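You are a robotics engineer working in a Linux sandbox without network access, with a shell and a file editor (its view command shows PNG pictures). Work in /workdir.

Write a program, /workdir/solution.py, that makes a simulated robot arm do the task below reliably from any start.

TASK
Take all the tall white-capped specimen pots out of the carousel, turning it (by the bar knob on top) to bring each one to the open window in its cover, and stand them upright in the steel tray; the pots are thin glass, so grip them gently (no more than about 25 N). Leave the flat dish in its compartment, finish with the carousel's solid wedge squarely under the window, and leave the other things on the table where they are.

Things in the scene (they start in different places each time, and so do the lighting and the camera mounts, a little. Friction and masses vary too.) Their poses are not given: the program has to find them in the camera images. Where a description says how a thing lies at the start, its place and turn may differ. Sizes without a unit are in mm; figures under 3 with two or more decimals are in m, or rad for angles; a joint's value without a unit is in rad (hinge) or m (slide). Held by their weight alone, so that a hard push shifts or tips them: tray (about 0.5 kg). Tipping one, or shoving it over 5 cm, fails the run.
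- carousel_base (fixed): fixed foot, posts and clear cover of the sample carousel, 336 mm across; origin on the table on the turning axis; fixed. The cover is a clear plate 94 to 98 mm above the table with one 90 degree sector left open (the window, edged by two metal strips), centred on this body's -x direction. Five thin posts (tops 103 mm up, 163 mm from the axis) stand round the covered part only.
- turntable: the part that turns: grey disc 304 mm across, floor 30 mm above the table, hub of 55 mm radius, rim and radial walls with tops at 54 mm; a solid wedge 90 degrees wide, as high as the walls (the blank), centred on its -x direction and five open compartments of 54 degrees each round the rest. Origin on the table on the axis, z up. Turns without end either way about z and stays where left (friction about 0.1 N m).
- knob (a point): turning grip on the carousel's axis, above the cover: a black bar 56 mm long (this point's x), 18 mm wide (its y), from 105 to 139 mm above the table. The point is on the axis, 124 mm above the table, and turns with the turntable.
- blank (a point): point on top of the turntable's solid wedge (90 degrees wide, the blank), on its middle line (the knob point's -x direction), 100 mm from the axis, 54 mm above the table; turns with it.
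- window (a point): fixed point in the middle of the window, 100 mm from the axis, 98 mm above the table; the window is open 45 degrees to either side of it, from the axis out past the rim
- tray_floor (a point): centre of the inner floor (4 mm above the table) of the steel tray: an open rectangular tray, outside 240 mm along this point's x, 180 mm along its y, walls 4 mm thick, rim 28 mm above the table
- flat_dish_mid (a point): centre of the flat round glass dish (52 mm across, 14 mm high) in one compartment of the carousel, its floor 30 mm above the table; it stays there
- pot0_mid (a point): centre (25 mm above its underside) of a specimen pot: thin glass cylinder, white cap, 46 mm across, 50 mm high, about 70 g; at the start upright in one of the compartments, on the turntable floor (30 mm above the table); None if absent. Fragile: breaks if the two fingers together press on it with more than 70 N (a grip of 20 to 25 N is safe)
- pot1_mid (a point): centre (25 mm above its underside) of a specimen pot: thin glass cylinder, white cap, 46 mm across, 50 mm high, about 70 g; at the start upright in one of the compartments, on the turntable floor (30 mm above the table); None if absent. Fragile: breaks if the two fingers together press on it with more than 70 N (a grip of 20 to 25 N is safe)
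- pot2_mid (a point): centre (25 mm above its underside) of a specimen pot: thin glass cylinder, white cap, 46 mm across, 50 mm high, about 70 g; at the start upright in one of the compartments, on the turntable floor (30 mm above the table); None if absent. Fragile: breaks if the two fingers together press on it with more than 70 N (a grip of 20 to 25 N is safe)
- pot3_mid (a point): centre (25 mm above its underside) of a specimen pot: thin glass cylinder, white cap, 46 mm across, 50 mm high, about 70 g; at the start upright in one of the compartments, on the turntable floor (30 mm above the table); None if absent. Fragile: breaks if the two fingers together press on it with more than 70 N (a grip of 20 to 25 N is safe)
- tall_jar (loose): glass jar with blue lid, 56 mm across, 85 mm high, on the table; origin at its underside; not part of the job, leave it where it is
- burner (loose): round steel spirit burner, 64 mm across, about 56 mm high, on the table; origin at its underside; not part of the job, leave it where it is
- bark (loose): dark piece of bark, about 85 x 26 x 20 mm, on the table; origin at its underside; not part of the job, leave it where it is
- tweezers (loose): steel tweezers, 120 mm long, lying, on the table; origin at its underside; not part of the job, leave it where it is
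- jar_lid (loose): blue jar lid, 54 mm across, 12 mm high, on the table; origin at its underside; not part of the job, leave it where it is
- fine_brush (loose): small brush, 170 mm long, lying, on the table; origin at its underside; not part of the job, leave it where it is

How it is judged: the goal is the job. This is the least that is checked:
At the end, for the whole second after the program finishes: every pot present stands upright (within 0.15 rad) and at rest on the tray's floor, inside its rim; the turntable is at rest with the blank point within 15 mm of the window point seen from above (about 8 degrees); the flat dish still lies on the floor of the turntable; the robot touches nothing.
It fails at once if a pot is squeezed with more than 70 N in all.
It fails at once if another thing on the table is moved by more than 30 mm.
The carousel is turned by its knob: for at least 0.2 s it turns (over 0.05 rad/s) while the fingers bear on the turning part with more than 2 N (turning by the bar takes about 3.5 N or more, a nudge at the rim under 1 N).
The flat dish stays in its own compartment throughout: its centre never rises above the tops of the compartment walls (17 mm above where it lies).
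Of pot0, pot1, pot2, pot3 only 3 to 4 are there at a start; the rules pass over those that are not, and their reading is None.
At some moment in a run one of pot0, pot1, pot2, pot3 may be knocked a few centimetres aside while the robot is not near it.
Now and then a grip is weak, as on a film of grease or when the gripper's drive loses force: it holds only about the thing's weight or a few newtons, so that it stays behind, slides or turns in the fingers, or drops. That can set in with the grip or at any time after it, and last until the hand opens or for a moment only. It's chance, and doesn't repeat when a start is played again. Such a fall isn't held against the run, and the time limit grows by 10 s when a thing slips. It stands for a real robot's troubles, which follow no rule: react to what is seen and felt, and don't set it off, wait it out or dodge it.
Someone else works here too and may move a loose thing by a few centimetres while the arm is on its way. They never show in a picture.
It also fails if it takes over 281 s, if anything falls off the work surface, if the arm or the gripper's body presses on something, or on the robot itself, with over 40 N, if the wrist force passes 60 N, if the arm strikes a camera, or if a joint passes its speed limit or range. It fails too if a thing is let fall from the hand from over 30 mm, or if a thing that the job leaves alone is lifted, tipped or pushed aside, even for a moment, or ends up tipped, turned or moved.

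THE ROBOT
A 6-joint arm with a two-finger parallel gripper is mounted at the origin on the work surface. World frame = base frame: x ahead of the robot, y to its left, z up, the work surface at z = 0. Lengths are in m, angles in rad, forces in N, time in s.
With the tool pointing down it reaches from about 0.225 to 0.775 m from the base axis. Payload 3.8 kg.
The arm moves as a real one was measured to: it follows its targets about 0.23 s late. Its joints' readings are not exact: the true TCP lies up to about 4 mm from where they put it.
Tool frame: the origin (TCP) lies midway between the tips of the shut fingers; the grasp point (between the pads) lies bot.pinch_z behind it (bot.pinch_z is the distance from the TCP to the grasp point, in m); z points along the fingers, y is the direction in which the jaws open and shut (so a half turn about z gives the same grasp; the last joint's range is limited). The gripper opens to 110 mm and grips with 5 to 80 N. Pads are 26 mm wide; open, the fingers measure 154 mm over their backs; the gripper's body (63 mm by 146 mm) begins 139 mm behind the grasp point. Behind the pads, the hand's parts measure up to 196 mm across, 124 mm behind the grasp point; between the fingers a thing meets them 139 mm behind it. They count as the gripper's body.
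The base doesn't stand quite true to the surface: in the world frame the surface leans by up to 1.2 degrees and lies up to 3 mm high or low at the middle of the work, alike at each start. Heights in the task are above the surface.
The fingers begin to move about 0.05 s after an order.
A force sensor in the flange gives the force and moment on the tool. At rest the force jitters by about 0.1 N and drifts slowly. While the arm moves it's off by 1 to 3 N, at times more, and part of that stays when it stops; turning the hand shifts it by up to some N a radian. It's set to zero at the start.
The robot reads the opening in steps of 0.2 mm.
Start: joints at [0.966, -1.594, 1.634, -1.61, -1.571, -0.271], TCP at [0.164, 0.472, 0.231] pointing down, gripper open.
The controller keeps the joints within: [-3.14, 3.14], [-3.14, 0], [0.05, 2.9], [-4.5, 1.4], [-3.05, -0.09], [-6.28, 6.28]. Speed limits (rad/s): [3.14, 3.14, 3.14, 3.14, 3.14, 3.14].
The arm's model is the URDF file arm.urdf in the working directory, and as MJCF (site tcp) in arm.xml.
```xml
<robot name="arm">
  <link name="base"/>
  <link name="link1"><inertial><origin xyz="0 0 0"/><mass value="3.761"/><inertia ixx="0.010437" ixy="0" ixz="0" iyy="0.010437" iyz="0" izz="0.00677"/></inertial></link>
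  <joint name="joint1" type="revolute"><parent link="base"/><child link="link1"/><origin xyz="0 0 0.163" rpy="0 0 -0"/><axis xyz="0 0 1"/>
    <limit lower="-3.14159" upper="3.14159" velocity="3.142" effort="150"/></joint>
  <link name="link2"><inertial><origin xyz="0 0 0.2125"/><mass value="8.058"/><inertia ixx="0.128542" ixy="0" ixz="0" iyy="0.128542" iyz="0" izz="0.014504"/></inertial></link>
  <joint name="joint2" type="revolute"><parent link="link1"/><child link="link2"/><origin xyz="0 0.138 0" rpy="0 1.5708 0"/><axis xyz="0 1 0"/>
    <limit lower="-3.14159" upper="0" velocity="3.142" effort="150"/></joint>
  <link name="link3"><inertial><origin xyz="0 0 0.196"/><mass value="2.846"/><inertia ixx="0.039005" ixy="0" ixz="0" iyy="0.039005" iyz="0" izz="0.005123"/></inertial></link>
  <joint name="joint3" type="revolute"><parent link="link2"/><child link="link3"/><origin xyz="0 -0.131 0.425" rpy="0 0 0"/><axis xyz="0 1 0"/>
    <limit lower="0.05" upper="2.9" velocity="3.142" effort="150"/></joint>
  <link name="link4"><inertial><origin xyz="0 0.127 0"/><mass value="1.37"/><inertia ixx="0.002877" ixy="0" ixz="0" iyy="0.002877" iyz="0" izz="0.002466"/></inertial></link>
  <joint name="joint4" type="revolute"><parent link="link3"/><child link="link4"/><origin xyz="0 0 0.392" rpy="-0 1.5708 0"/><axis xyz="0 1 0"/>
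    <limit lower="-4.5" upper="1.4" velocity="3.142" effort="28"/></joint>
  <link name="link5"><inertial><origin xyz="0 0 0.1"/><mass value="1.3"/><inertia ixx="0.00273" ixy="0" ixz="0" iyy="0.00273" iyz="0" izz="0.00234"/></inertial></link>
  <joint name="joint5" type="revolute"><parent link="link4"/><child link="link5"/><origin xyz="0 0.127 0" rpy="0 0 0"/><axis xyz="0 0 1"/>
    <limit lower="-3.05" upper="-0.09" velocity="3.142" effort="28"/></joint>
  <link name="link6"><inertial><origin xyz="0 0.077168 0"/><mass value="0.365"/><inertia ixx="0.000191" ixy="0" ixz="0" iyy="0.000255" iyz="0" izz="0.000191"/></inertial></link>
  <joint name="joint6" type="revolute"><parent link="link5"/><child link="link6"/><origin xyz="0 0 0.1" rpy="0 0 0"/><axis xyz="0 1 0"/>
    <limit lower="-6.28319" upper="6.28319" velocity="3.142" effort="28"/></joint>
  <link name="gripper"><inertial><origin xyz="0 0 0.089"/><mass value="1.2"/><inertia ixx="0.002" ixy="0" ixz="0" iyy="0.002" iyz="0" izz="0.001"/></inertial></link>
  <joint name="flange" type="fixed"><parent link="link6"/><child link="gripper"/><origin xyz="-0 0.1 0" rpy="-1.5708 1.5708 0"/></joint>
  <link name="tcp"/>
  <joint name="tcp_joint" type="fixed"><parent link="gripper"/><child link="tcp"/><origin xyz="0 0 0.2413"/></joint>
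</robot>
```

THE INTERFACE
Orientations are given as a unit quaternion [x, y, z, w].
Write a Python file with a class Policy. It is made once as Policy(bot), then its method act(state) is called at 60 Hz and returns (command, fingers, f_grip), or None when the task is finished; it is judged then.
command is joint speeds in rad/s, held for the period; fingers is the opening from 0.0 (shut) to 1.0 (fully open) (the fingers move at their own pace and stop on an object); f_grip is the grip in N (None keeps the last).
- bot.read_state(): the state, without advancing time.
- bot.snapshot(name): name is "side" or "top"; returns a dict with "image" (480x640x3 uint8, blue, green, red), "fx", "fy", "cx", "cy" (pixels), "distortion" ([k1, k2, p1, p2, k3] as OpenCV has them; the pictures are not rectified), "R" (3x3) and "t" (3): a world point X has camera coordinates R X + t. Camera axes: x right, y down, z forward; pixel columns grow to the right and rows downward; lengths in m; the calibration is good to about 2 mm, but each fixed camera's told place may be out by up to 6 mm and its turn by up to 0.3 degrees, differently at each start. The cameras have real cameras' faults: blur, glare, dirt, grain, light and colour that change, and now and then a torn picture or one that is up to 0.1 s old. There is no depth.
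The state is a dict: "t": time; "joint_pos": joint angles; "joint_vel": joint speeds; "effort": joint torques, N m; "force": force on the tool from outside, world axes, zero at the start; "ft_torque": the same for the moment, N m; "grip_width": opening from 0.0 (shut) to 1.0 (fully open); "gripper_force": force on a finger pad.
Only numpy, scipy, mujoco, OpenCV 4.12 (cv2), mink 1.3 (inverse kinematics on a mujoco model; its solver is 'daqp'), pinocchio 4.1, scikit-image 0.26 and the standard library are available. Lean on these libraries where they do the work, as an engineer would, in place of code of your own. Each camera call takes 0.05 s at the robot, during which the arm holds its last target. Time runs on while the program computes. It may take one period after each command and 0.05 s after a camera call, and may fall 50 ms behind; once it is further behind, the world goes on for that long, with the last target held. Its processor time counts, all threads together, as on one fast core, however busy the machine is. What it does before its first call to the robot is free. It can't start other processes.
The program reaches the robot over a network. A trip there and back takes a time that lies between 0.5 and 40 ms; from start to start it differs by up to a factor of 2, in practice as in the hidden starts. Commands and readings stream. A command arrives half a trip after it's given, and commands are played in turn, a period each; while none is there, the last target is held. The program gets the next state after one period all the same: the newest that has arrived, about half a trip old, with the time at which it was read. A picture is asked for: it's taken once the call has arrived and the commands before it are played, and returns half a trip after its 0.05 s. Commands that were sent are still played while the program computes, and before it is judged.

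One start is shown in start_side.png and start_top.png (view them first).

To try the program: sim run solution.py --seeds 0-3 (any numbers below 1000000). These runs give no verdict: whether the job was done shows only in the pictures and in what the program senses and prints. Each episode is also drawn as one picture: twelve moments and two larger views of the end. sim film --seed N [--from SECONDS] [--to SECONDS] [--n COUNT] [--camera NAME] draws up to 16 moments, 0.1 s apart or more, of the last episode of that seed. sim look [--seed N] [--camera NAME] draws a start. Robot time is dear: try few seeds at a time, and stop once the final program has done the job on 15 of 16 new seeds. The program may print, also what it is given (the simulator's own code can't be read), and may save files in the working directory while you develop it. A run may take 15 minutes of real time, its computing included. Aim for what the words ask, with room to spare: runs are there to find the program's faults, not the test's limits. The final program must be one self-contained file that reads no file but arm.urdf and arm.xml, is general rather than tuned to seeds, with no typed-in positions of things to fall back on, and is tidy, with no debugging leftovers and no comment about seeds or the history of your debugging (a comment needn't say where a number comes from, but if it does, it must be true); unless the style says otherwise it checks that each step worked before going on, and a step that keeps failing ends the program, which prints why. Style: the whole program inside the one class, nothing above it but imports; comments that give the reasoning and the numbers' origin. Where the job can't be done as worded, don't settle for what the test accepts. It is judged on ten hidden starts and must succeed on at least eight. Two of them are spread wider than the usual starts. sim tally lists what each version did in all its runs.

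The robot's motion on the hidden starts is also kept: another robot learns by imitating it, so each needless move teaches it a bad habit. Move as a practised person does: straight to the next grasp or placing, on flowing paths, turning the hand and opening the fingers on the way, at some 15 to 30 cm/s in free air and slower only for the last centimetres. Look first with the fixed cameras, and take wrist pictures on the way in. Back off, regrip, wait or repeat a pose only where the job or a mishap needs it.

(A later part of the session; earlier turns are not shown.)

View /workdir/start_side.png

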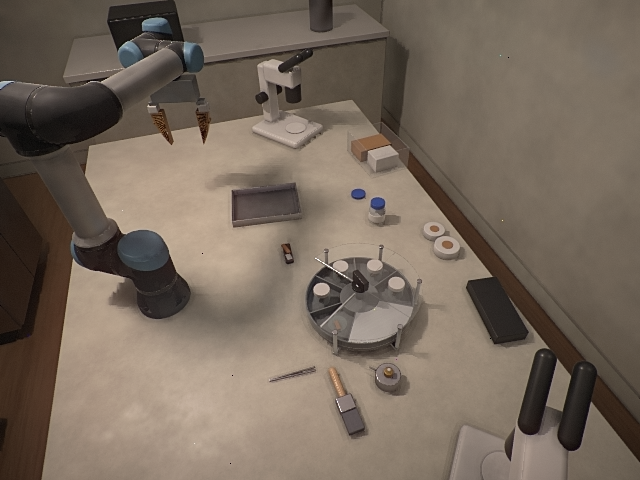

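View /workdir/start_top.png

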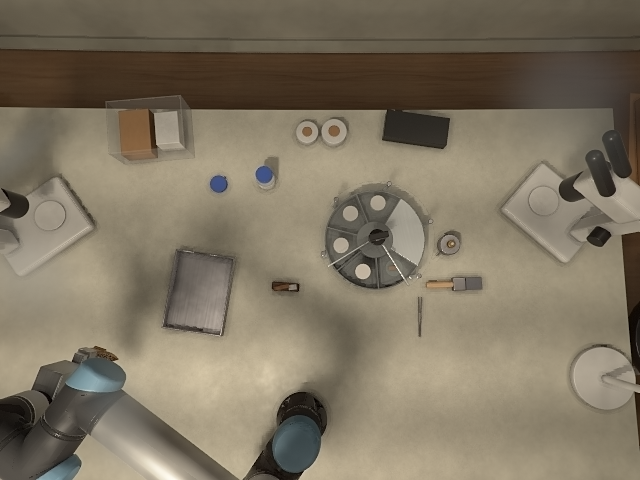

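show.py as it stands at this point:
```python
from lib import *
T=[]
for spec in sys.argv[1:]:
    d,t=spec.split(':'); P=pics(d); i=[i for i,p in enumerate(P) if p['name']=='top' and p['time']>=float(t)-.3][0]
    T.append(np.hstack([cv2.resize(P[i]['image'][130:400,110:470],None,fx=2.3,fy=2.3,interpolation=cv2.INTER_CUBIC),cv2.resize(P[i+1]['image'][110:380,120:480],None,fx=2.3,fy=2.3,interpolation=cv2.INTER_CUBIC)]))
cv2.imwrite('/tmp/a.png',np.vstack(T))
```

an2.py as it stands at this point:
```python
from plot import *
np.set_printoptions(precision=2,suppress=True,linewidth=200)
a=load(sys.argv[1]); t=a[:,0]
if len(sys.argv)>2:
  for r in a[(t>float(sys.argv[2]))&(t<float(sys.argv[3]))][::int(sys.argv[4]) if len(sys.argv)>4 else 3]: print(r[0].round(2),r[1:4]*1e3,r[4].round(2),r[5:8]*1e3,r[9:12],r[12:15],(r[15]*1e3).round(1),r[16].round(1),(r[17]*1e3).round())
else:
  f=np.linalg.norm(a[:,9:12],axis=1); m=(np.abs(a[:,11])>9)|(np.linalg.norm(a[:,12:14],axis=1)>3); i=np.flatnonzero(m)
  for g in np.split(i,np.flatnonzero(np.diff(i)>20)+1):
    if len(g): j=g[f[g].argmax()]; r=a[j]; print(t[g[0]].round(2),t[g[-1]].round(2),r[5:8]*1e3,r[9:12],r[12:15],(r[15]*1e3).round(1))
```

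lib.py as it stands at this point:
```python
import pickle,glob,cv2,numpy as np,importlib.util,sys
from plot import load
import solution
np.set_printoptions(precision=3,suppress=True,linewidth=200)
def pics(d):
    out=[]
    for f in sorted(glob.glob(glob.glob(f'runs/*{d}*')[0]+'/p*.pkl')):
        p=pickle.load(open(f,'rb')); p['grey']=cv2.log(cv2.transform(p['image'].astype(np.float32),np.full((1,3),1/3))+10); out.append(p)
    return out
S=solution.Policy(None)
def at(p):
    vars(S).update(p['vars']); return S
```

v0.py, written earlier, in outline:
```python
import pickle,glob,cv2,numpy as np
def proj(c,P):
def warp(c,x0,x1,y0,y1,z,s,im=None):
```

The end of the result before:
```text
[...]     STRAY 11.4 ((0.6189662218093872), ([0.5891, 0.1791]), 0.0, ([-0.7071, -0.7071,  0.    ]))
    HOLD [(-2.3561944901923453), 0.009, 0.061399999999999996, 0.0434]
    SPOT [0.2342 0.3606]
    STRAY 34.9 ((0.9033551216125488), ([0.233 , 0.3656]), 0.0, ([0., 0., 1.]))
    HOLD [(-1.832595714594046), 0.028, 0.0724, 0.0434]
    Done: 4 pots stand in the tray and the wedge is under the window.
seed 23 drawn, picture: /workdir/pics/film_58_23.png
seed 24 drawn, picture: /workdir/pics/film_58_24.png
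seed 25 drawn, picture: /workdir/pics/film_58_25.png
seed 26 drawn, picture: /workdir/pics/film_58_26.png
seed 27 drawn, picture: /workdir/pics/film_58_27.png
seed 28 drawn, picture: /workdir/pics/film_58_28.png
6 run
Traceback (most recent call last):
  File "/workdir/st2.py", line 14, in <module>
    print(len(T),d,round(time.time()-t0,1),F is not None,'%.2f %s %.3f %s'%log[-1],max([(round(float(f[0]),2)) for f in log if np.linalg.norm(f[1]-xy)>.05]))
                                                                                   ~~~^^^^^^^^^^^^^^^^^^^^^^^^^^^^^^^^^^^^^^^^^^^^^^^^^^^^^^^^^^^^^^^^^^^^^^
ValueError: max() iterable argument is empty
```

```bash
cd /workdir; grep -A45 "_15931" o5.txt | cut -c1-150 | sed -n 14,40p; python3 show.py 15931:34; python3 an2.py 15931 41.5 47 10
```

View /workdir/pics/film_58_24.png

```text
    car 28.2 2 0.0 [1 0 0 0 1] [0, 4] -178.0
    STRAY 28.2 ((0.9000998139381409), ([0.3266, 0.2956]), 0.0, ([0., 0., 1.]))
    HOLD [(1.3089969389957472), 0.028, 0.0724, 0.0434]
    tray 31.7 top [0. 0.] [] []
    tray 33.6 side [0. 0.] [] []
    car 40.3 1 0.0 [1 0 0 0 0] [0, 4] -73.5
    tray 43.0 top [0. 0.] [4.] [0.36]
    A pot slipped from the fingers; looking for it.
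    car 44.2 1 0.0 [1 0 0 0 1] [0, 4] -73.5
    car 44.6 1 0.0 [1 0 0 0 1] [0, 4] -73.5
    tray 46.0 top [0. 0.] [2.] [0.49]
    A pot slipped from the fingers; looking for it.
    car 47.2 1 0.0 [1 0 0 0 1] [0, 4] -73.5
    car 47.5 1 0.0 [1 0 0 0 1] [0, 4] -73.5
    tray 48.9 top [0. 0.] [0.] [0.49]
    A pot slipped from the fingers; looking for it.
    car 50.1 1 0.0 [1 0 0 0 1] [0, 4] -73.5
    car 50.4 1 0.0 [1 0 0 0 1] [0, 4] -73.5
    tray 51.8 top [0. 0.] [2.] [0.5]
    A pot slipped from the fingers; looking for it.
    car 53.0 1 0.0 [1 0 0 0 1] [0, 4] -73.5
    car 53.4 1 0.0 [1 0 0 0 1] [0, 4] -73.5
    tray 54.7 top [0. 0.] [2.] [0.46]
    A pot slipped from the fingers; looking for it.
    car 56.0 1 0.0 [1 0 0 0 1] [0, 4] -73.5
    car 56.3 1 0.0 [1 0 0 0 1] [0, 4] -73.5
    tray 57.7 top [0. 0.] [0.] [0.48]
41.52 [ 463.4  -219.65  159.92] 0.47 [ 500.86 -215.35  160.07] [ 4.68 -2.08  0.38] [-0.06 -0.02  0.13] 72.0 0.0 72.0
41.68 [ 444.7  -221.98  150.96] 0.22 [ 478.69 -218.14  160.18] [ 4.29 -1.66 -0.6 ] [-0.09 -0.02  0.12] 72.0 0.0 72.0
41.85 [ 438.02 -222.82  121.39] 0.13 [ 458.16 -220.83  156.37] [ 2.18 -2.81  0.53] [-0.08  0.07  0.07] 72.0 0.0 72.0
42.02 [ 437.75 -222.85   88.24] 0.13 [ 444.99 -222.53  138.3 ] [ 2.3  -1.99  1.27] [-0.09  0.08  0.06] 72.0 0.0 72.0
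42.18 [ 437.75 -222.85   66.61] 0.13 [ 440.08 -223.18  109.48] [ 2.77 -1.54  0.33] [-0.07  0.02  0.06] 72.0 0.0 72.0
42.35 [ 437.75 -222.85   59.78] 0.13 [ 438.5  -223.12   82.56] [ 2.53 -1.46 -0.57] [-0.07 -0.    0.08] 72.0 0.0 72.0
42.52 [ 437.75 -222.85   58.  ] 0.13 [ 437.95 -222.92   67.25] [ 2.48 -2.02 -0.35] [-0.07  0.    0.09] 72.0 0.0 72.0
42.68 [ 437.75 -222.85   58.  ] 0.13 [ 437.78 -222.83   60.62] [ 2.85 -2.36  0.09] [-0.07  0.02  0.06] 71.4 0.0 55.0
42.85 [ 437.75 -222.85   58.  ] 0.13 [ 437.74 -222.84   58.65] [ 2.93 -2.5   0.22] [-0.08 -0.    0.08] 53.4 0.0 41.0
43.02 [ 437.75 -222.85   58.  ] 0.13 [ 437.76 -222.85   58.16] [ 2.96 -2.52  0.2 ] [-0.07 -0.01  0.08] 39.8 0.0 33.0
43.28 [ 437.75 -222.85   63.36] 0.13 [ 437.75 -222.85   58.02] [ 3.17 -2.58  0.15] [-0.07 -0.01  0.08] 45.0 0.0 72.0
43.44 [ 437.75 -222.85   90.94] 0.13 [ 437.62 -222.78   60.19] [ 2.94 -2.77 -0.92] [-0.05 -0.01  0.08] 71.0 0.0 72.0
43.61 [ 437.75 -222.85  123.88] 0.13 [ 437.74 -222.86   75.44] [ 2.12 -1.96 -0.92] [-0.06 -0.02  0.06] 72.0 0.0 72.0
43.78 [ 437.75 -222.85  155.77] 0.13 [ 438.12 -223.23  102.82] [ 3.19 -2.58 -0.44] [-0.08 -0.02  0.08] 72.0 0.0 72.0
43.94 [ 437.75 -222.85  169.71] 0.13 [ 438.35 -223.42  133.89] [ 2.4  -1.66 -1.11] [-0.06 -0.03  0.09] 72.0 0.0 72.0
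44.11 [ 437.75 -222.85  170.  ] 0.13 [ 438.28 -223.35  157.65] [ 3.09 -2.69  0.84] [-0.07  0.    0.07] 72.0 0.0 72.0
44.38 [ 437.75 -222.86  169.66] 0.13 [ 437.84 -222.95  168.61] [ 3.14 -2.35 -0.34] [-0.06 -0.02  0.06] 72.0 0.0 72.0
44.54 [ 437.7  -223.09  154.72] 0.13 [ 437.81 -222.92  169.5 ] [ 2.81 -2.2  -0.17] [-0.07 -0.03  0.08] 72.0 0.0 72.0
44.8 [ 437.63 -223.4   118.73] 0.13 [ 437.83 -223.13  158.77] [ 2.88 -1.5   1.55] [-0.06 -0.01  0.08] 72.0 0.0 72.0
44.97 [ 437.62 -223.44   85.22] 0.13 [ 438.12 -223.64  138.03] [ 2.89 -3.02  1.82] [-0.05 -0.    0.07] 72.0 0.0 72.0
45.13 [ 437.62 -223.44   65.47] 0.13 [ 438.17 -223.9   107.19] [ 2.3  -2.64  0.67] [-0.08  0.    0.08] 72.0 0.0 72.0
45.3 [ 437.62 -223.44   59.33] 0.13 [ 437.9  -223.73   80.65] [ 2.6  -2.66  0.42] [-0.07 -0.    0.07] 72.0 0.0 72.0
45.47 [ 437.62 -223.44   58.  ] 0.13 [ 437.7  -223.53   66.32] [ 2.8  -2.78  0.11] [-0.08  0.    0.07] 72.0 0.0 72.0
45.63 [ 437.62 -223.44   58.  ] 0.13 [ 437.62 -223.44   60.3 ] [ 2.86 -2.5   0.29] [-0.07 -0.01  0.08] 70.0 0.0 53.0
45.8 [ 437.62 -223.44   58.  ] 0.13 [ 437.62 -223.44   58.58] [ 2.95 -2.38 -0.09] [-0.08 -0.    0.06] 52.0 0.0 40.0
46.07 [ 437.62 -223.44   58.01] 0.13 [ 437.62 -223.44   58.05] [ 2.59 -2.36  0.14] [-0.08 -0.01  0.07] 34.0 0.0 72.0
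46.23 [ 437.62 -223.44   65.16] 0.13 [ 437.61 -223.44   58.03] [ 2.49 -2.3   0.02] [-0.06  0.01  0.09] 50.4 0.0 72.0
46.4 [ 437.62 -223.44   94.24] 0.13 [ 437.48 -223.36   60.95] [ 3.16 -2.11 -0.98] [-0.07 -0.01  0.07] 71.2 0.0 72.0
46.57 [ 437.62 -223.44  127.18] 0.13 [ 437.65 -223.48   77.81] [ 2.21 -2.22 -0.82] [-0.05 -0.02  0.05] 72.0 0.0 72.0
46.73 [ 437.62 -223.44  158.38] 0.13 [ 438.02 -223.83  105.86] [ 2.27 -2.15 -1.12] [-0.07 -0.03  0.08] 72.0 0.0 72.0
46.9 [ 437.62 -223.44  169.88] 0.13 [ 438.22 -224.02  136.86] [ 3.26 -2.08  0.37] [-0.07 -0.02  0.07] 72.0 0.0 72.0
```

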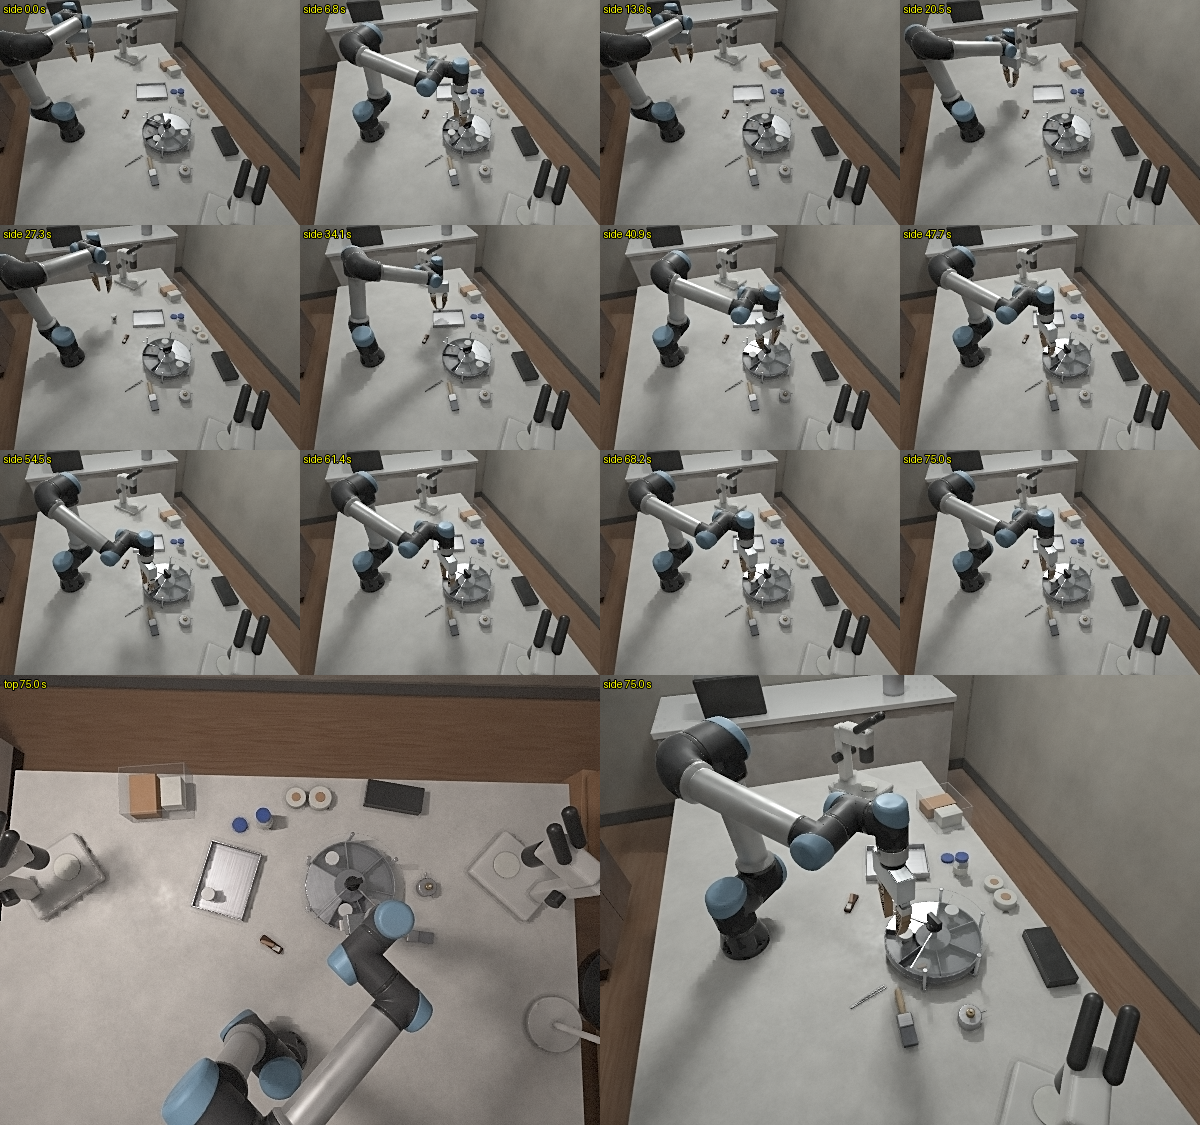

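```bash
cd /workdir; python3 - <<'E'
from lib import *
P=pics('15931'); T=[]
for p in P:
    if p['time'] >27 and p['time']<48 and (p['name']=='side' or p['time']<30):
        s=at(p); print(p['time'],p['name'],s.axis,s.pots,s.find_caps([p])[4]); 
        im=s.plan(p,s.axis,.078,.17,.001,'image'); m=s.disc_map(p,s.axis,.078,.17); m=cv2.resize(np.clip(m*300,0,255).astype('u1'),im.shape[:2]); T.append(np.vstack([cv2.normalize(im,None,0,255,32),cv2.merge([m]*3)]))
cv2.imwrite('/tmp/a.png',np.hstack(T[:2]+T[4:7]))
E
```

View /tmp/a.png

```text
28.1833 top [ 0.567 -0.207] {0: array([0.1  , 1.283]), 4: array([ 0.107, -1.198])} [ 0.794  0.107 -1.195]
28.1833 side [ 0.567 -0.207] {0: array([0.1  , 1.283]), 4: array([ 0.107, -1.198])} [ 0.751  0.107 -1.201]
28.1833 top [ 0.567 -0.207] {0: array([0.1  , 1.283]), 4: array([ 0.107, -1.198])} [ 0.794  0.107 -1.195]
28.1833 side [ 0.567 -0.207] {0: array([0.1  , 1.283]), 4: array([ 0.107, -1.198])} [ 0.75   0.107 -1.201]
33.5917 side [ 0.567 -0.207] {0: array([0.1  , 1.283]), 4: array([ 0.107, -1.198])} [ 0.75   0.107 -1.201]
40.3 side [ 0.567 -0.207] {0: array([0.1  , 1.283]), 4: array([ 0.107, -1.198])} [ 0.45   0.108 -1.22 ]
44.225 side [ 0.567 -0.207] {0: array([0.13 , 1.409]), 4: array([ 0.107, -1.198])} [ 0.645  0.108 -1.214]
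44.5583 side [ 0.567 -0.207] {0: array([0.13 , 1.413]), 4: array([ 0.108, -1.214])} [ 0.644  0.108 -1.214]
47.1667 side [ 0.567 -0.207] {0: array([0.13 , 1.415]), 4: array([ 0.108, -1.214])} [ 0.644  0.108 -1.214]
47.4917 side [ 0.567 -0.207] {0: array([0.13 , 1.413]), 4: array([ 0.108, -1.214])} [ 0.641  0.108 -1.214]
```

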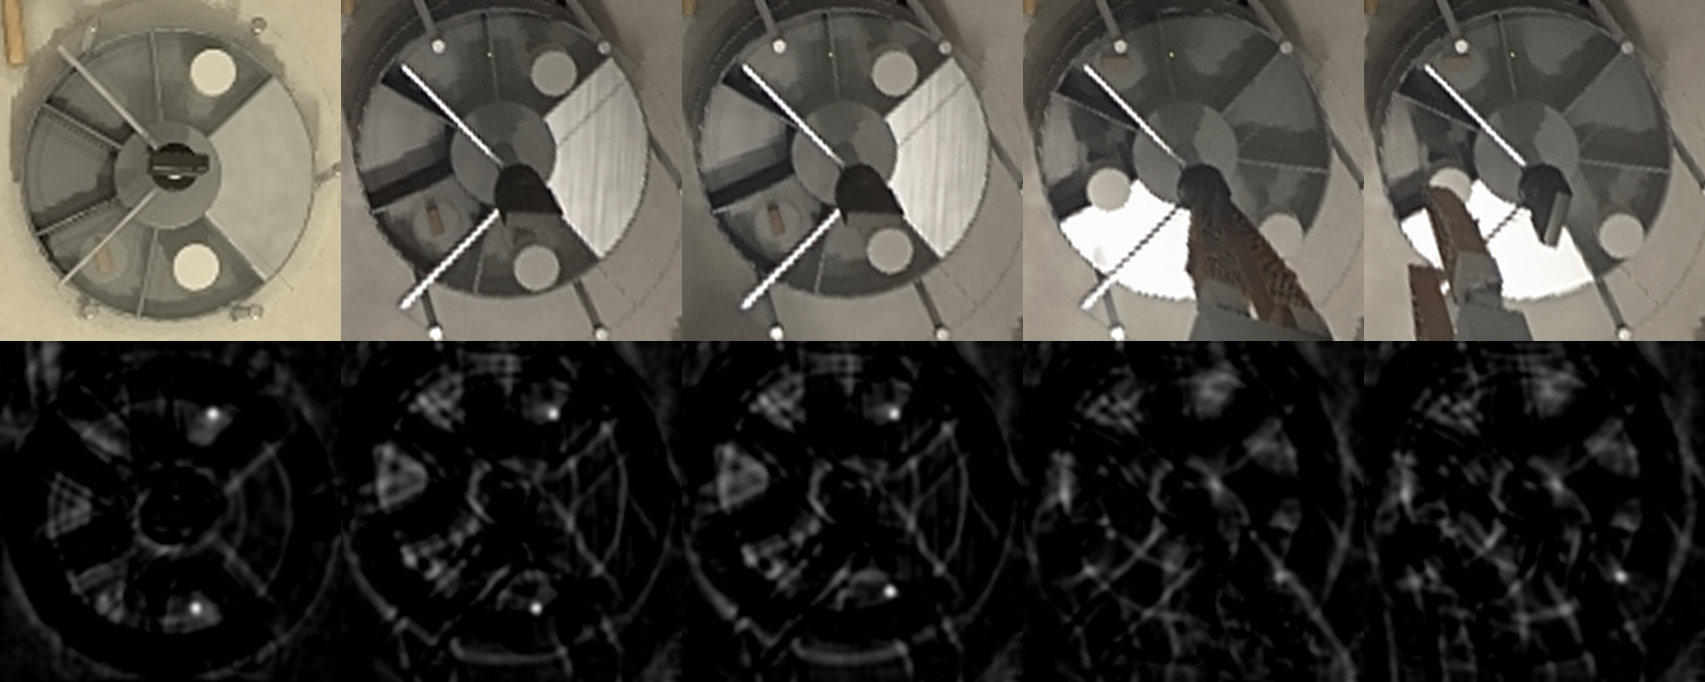

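```bash
cd /workdir; cat > t6.py <<'E'
from lib import *
import os
from v0 import D
R=[];R2=[]
def maps(s,p):
    A=s.disc_map(p,s.axis,.078,.16); B=s.circle_map(p,s.axis,.078,.16)
    gx,gy=cv2.split(s.edges(p,s.axis,.078,.16)); c,si=s.ring(.023,.002,2); B2=cv2.filter2D(gx*gx-gy*gy,-1,c)+cv2.filter2D(2*gx*gy,-1,si)
    k=(np.linalg.norm(s.grid(.018,.002),axis=-1)<.017).astype('f4'); U=cv2.filter2D(np.hypot(gx,gy),-1,k/k.sum())
    return A,B,B2,.3*A+.7*B,.3*A+.7*B2,.3*A+.7*B-.4*U
for d in sorted(os.listdir('runs')):
    P=pics(d)
    for i,p in enumerate(P):
        v=p['vars']
        if p['name']=='side' and v.get('pots') and abs(v['here'][2]-.113)<.003:
            s=at(p); k=min(s.pots,key=lambda k:abs(s.wrap(s.blank+s.pots[k][1]-s.window)))
            nx=[q for q in P[i+1:] if q['name']=='top']
            if not nx: continue
            tr=nx[0]['vars']['here'][:2]-s.axis
            if d.endswith('15931') and p['time']>40: tr=np.array([-.083,.019])
            g=s.grid(.16,.002); r=np.linalg.norm(g,axis=-1); b=np.arctan2(g[...,1],g[...,0])-s.blank
            ins=(r>.072)&(r<.132)&(abs(s.wrap(b-s.SLOTS[k]))<np.radians(27)-np.arcsin(.018/np.maximum(r,.02))); near=np.linalg.norm(g-tr,axis=-1)
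            R.append([[m[near<.006].max(),m[ins&(near>.012)].max()] for m in maps(s,p)])
            if d.endswith('15931'): print(R[-1])
        if p['name']=='top' and 'pots' in v and v['here'][2]<.04 and i+1<len(P):
            s=at(p); s.blank=s.find_blank(P[i:i+2],s.blank)[0]; g=s.grid(.16,.002); r=np.linalg.norm(g,axis=-1); b=np.arctan2(g[...,1],g[...,0])-s.blank
            M=(np.array(maps(s,p))+maps(s,P[i+1]))/2
            for k in range(5):
                ins=(r>.072)&(r<.132)&(abs(s.wrap(b-s.SLOTS[k]))<np.radians(27)-np.arcsin(.018/np.maximum(r,.02))); R2.append([k in s.pots]+[m[ins].max() for m in M])
for d in D:
    class B:
        def snapshot(s,n): return d[n][2]
    s=solution.Policy(B()); s.survey(); P=s.first_pics; M=(np.array(maps(s,P[0]))+maps(s,P[1]))/2; b=np.arctan2(g[...,1],g[...,0])-s.blank
    for k in range(5):
        ins=(r>.072)&(r<.132)&(abs(s.wrap(b-s.SLOTS[k]))<np.radians(27)-np.arcsin(.018/np.maximum(r,.02))); R2.append([k in s.pots]+[m[ins].max() for m in M])
R=np.array(R); R2=np.array(R2); print(R.shape,R2.shape)
for j in range(6): print(j,'true',np.sort(R[:,j,0])[:4],'false',np.sort(R[:,j,1])[-4:],'| two-view',np.sort(R2[R2[:,0]==1,j+1])[:5],np.sort(R2[R2[:,0]==0,j+1])[-5:])
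E
python3 t6.py | sed 's/np.float..//g'
```

```text
[[(0.78415483), (0.23066577)], [(0.77606964), (0.33545613)], [(0.6485677), (0.24959297)], [(0.7718806), (0.18115428)], [(0.68924385), (0.13478135)], [(0.6794231), (-0.018920824)]]
[[(0.27942228), (0.4852674)], [(0.6534803), (0.4016336)], [(0.47471082), (0.2799768)], [(0.5169094), (0.36837572)], [(0.39768815), (0.29514214)], [(0.44139108), (0.26035145)]]
(38, 6, 2) (360, 7)
0 true [0.279 0.599 0.618 0.671] false [0.489 0.499 0.505 0.51 ] | two-view [0.482 0.499 0.592 0.614 0.615] [0.404 0.41  0.41  0.412 0.413]
1 true [0.532 0.576 0.602 0.653] false [0.492 0.513 0.551 0.551] | two-view [0.404 0.469 0.516 0.52  0.529] [0.439 0.439 0.447 0.449 0.451]
2 true [0.378 0.419 0.441 0.475] false [0.382 0.391 0.416 0.427] | two-view [0.261 0.335 0.356 0.391 0.397] [0.198 0.2   0.201 0.262 0.264]
3 true [0.517 0.552 0.588 0.623] false [0.496 0.505 0.535 0.539] | two-view [0.43  0.473 0.548 0.554 0.557] [0.42  0.423 0.425 0.434 0.439]
4 true [0.398 0.444 0.478 0.51 ] false [0.419 0.42  0.441 0.452] | two-view [0.332 0.379 0.427 0.46  0.47 ] [0.26  0.261 0.262 0.3   0.304]
5 true [0.39  0.441 0.49  0.542] false [0.38  0.383 0.429 0.439] | two-view [0.31  0.329 0.356 0.363 0.368] [0.265 0.267 0.28  0.281 0.296]
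```

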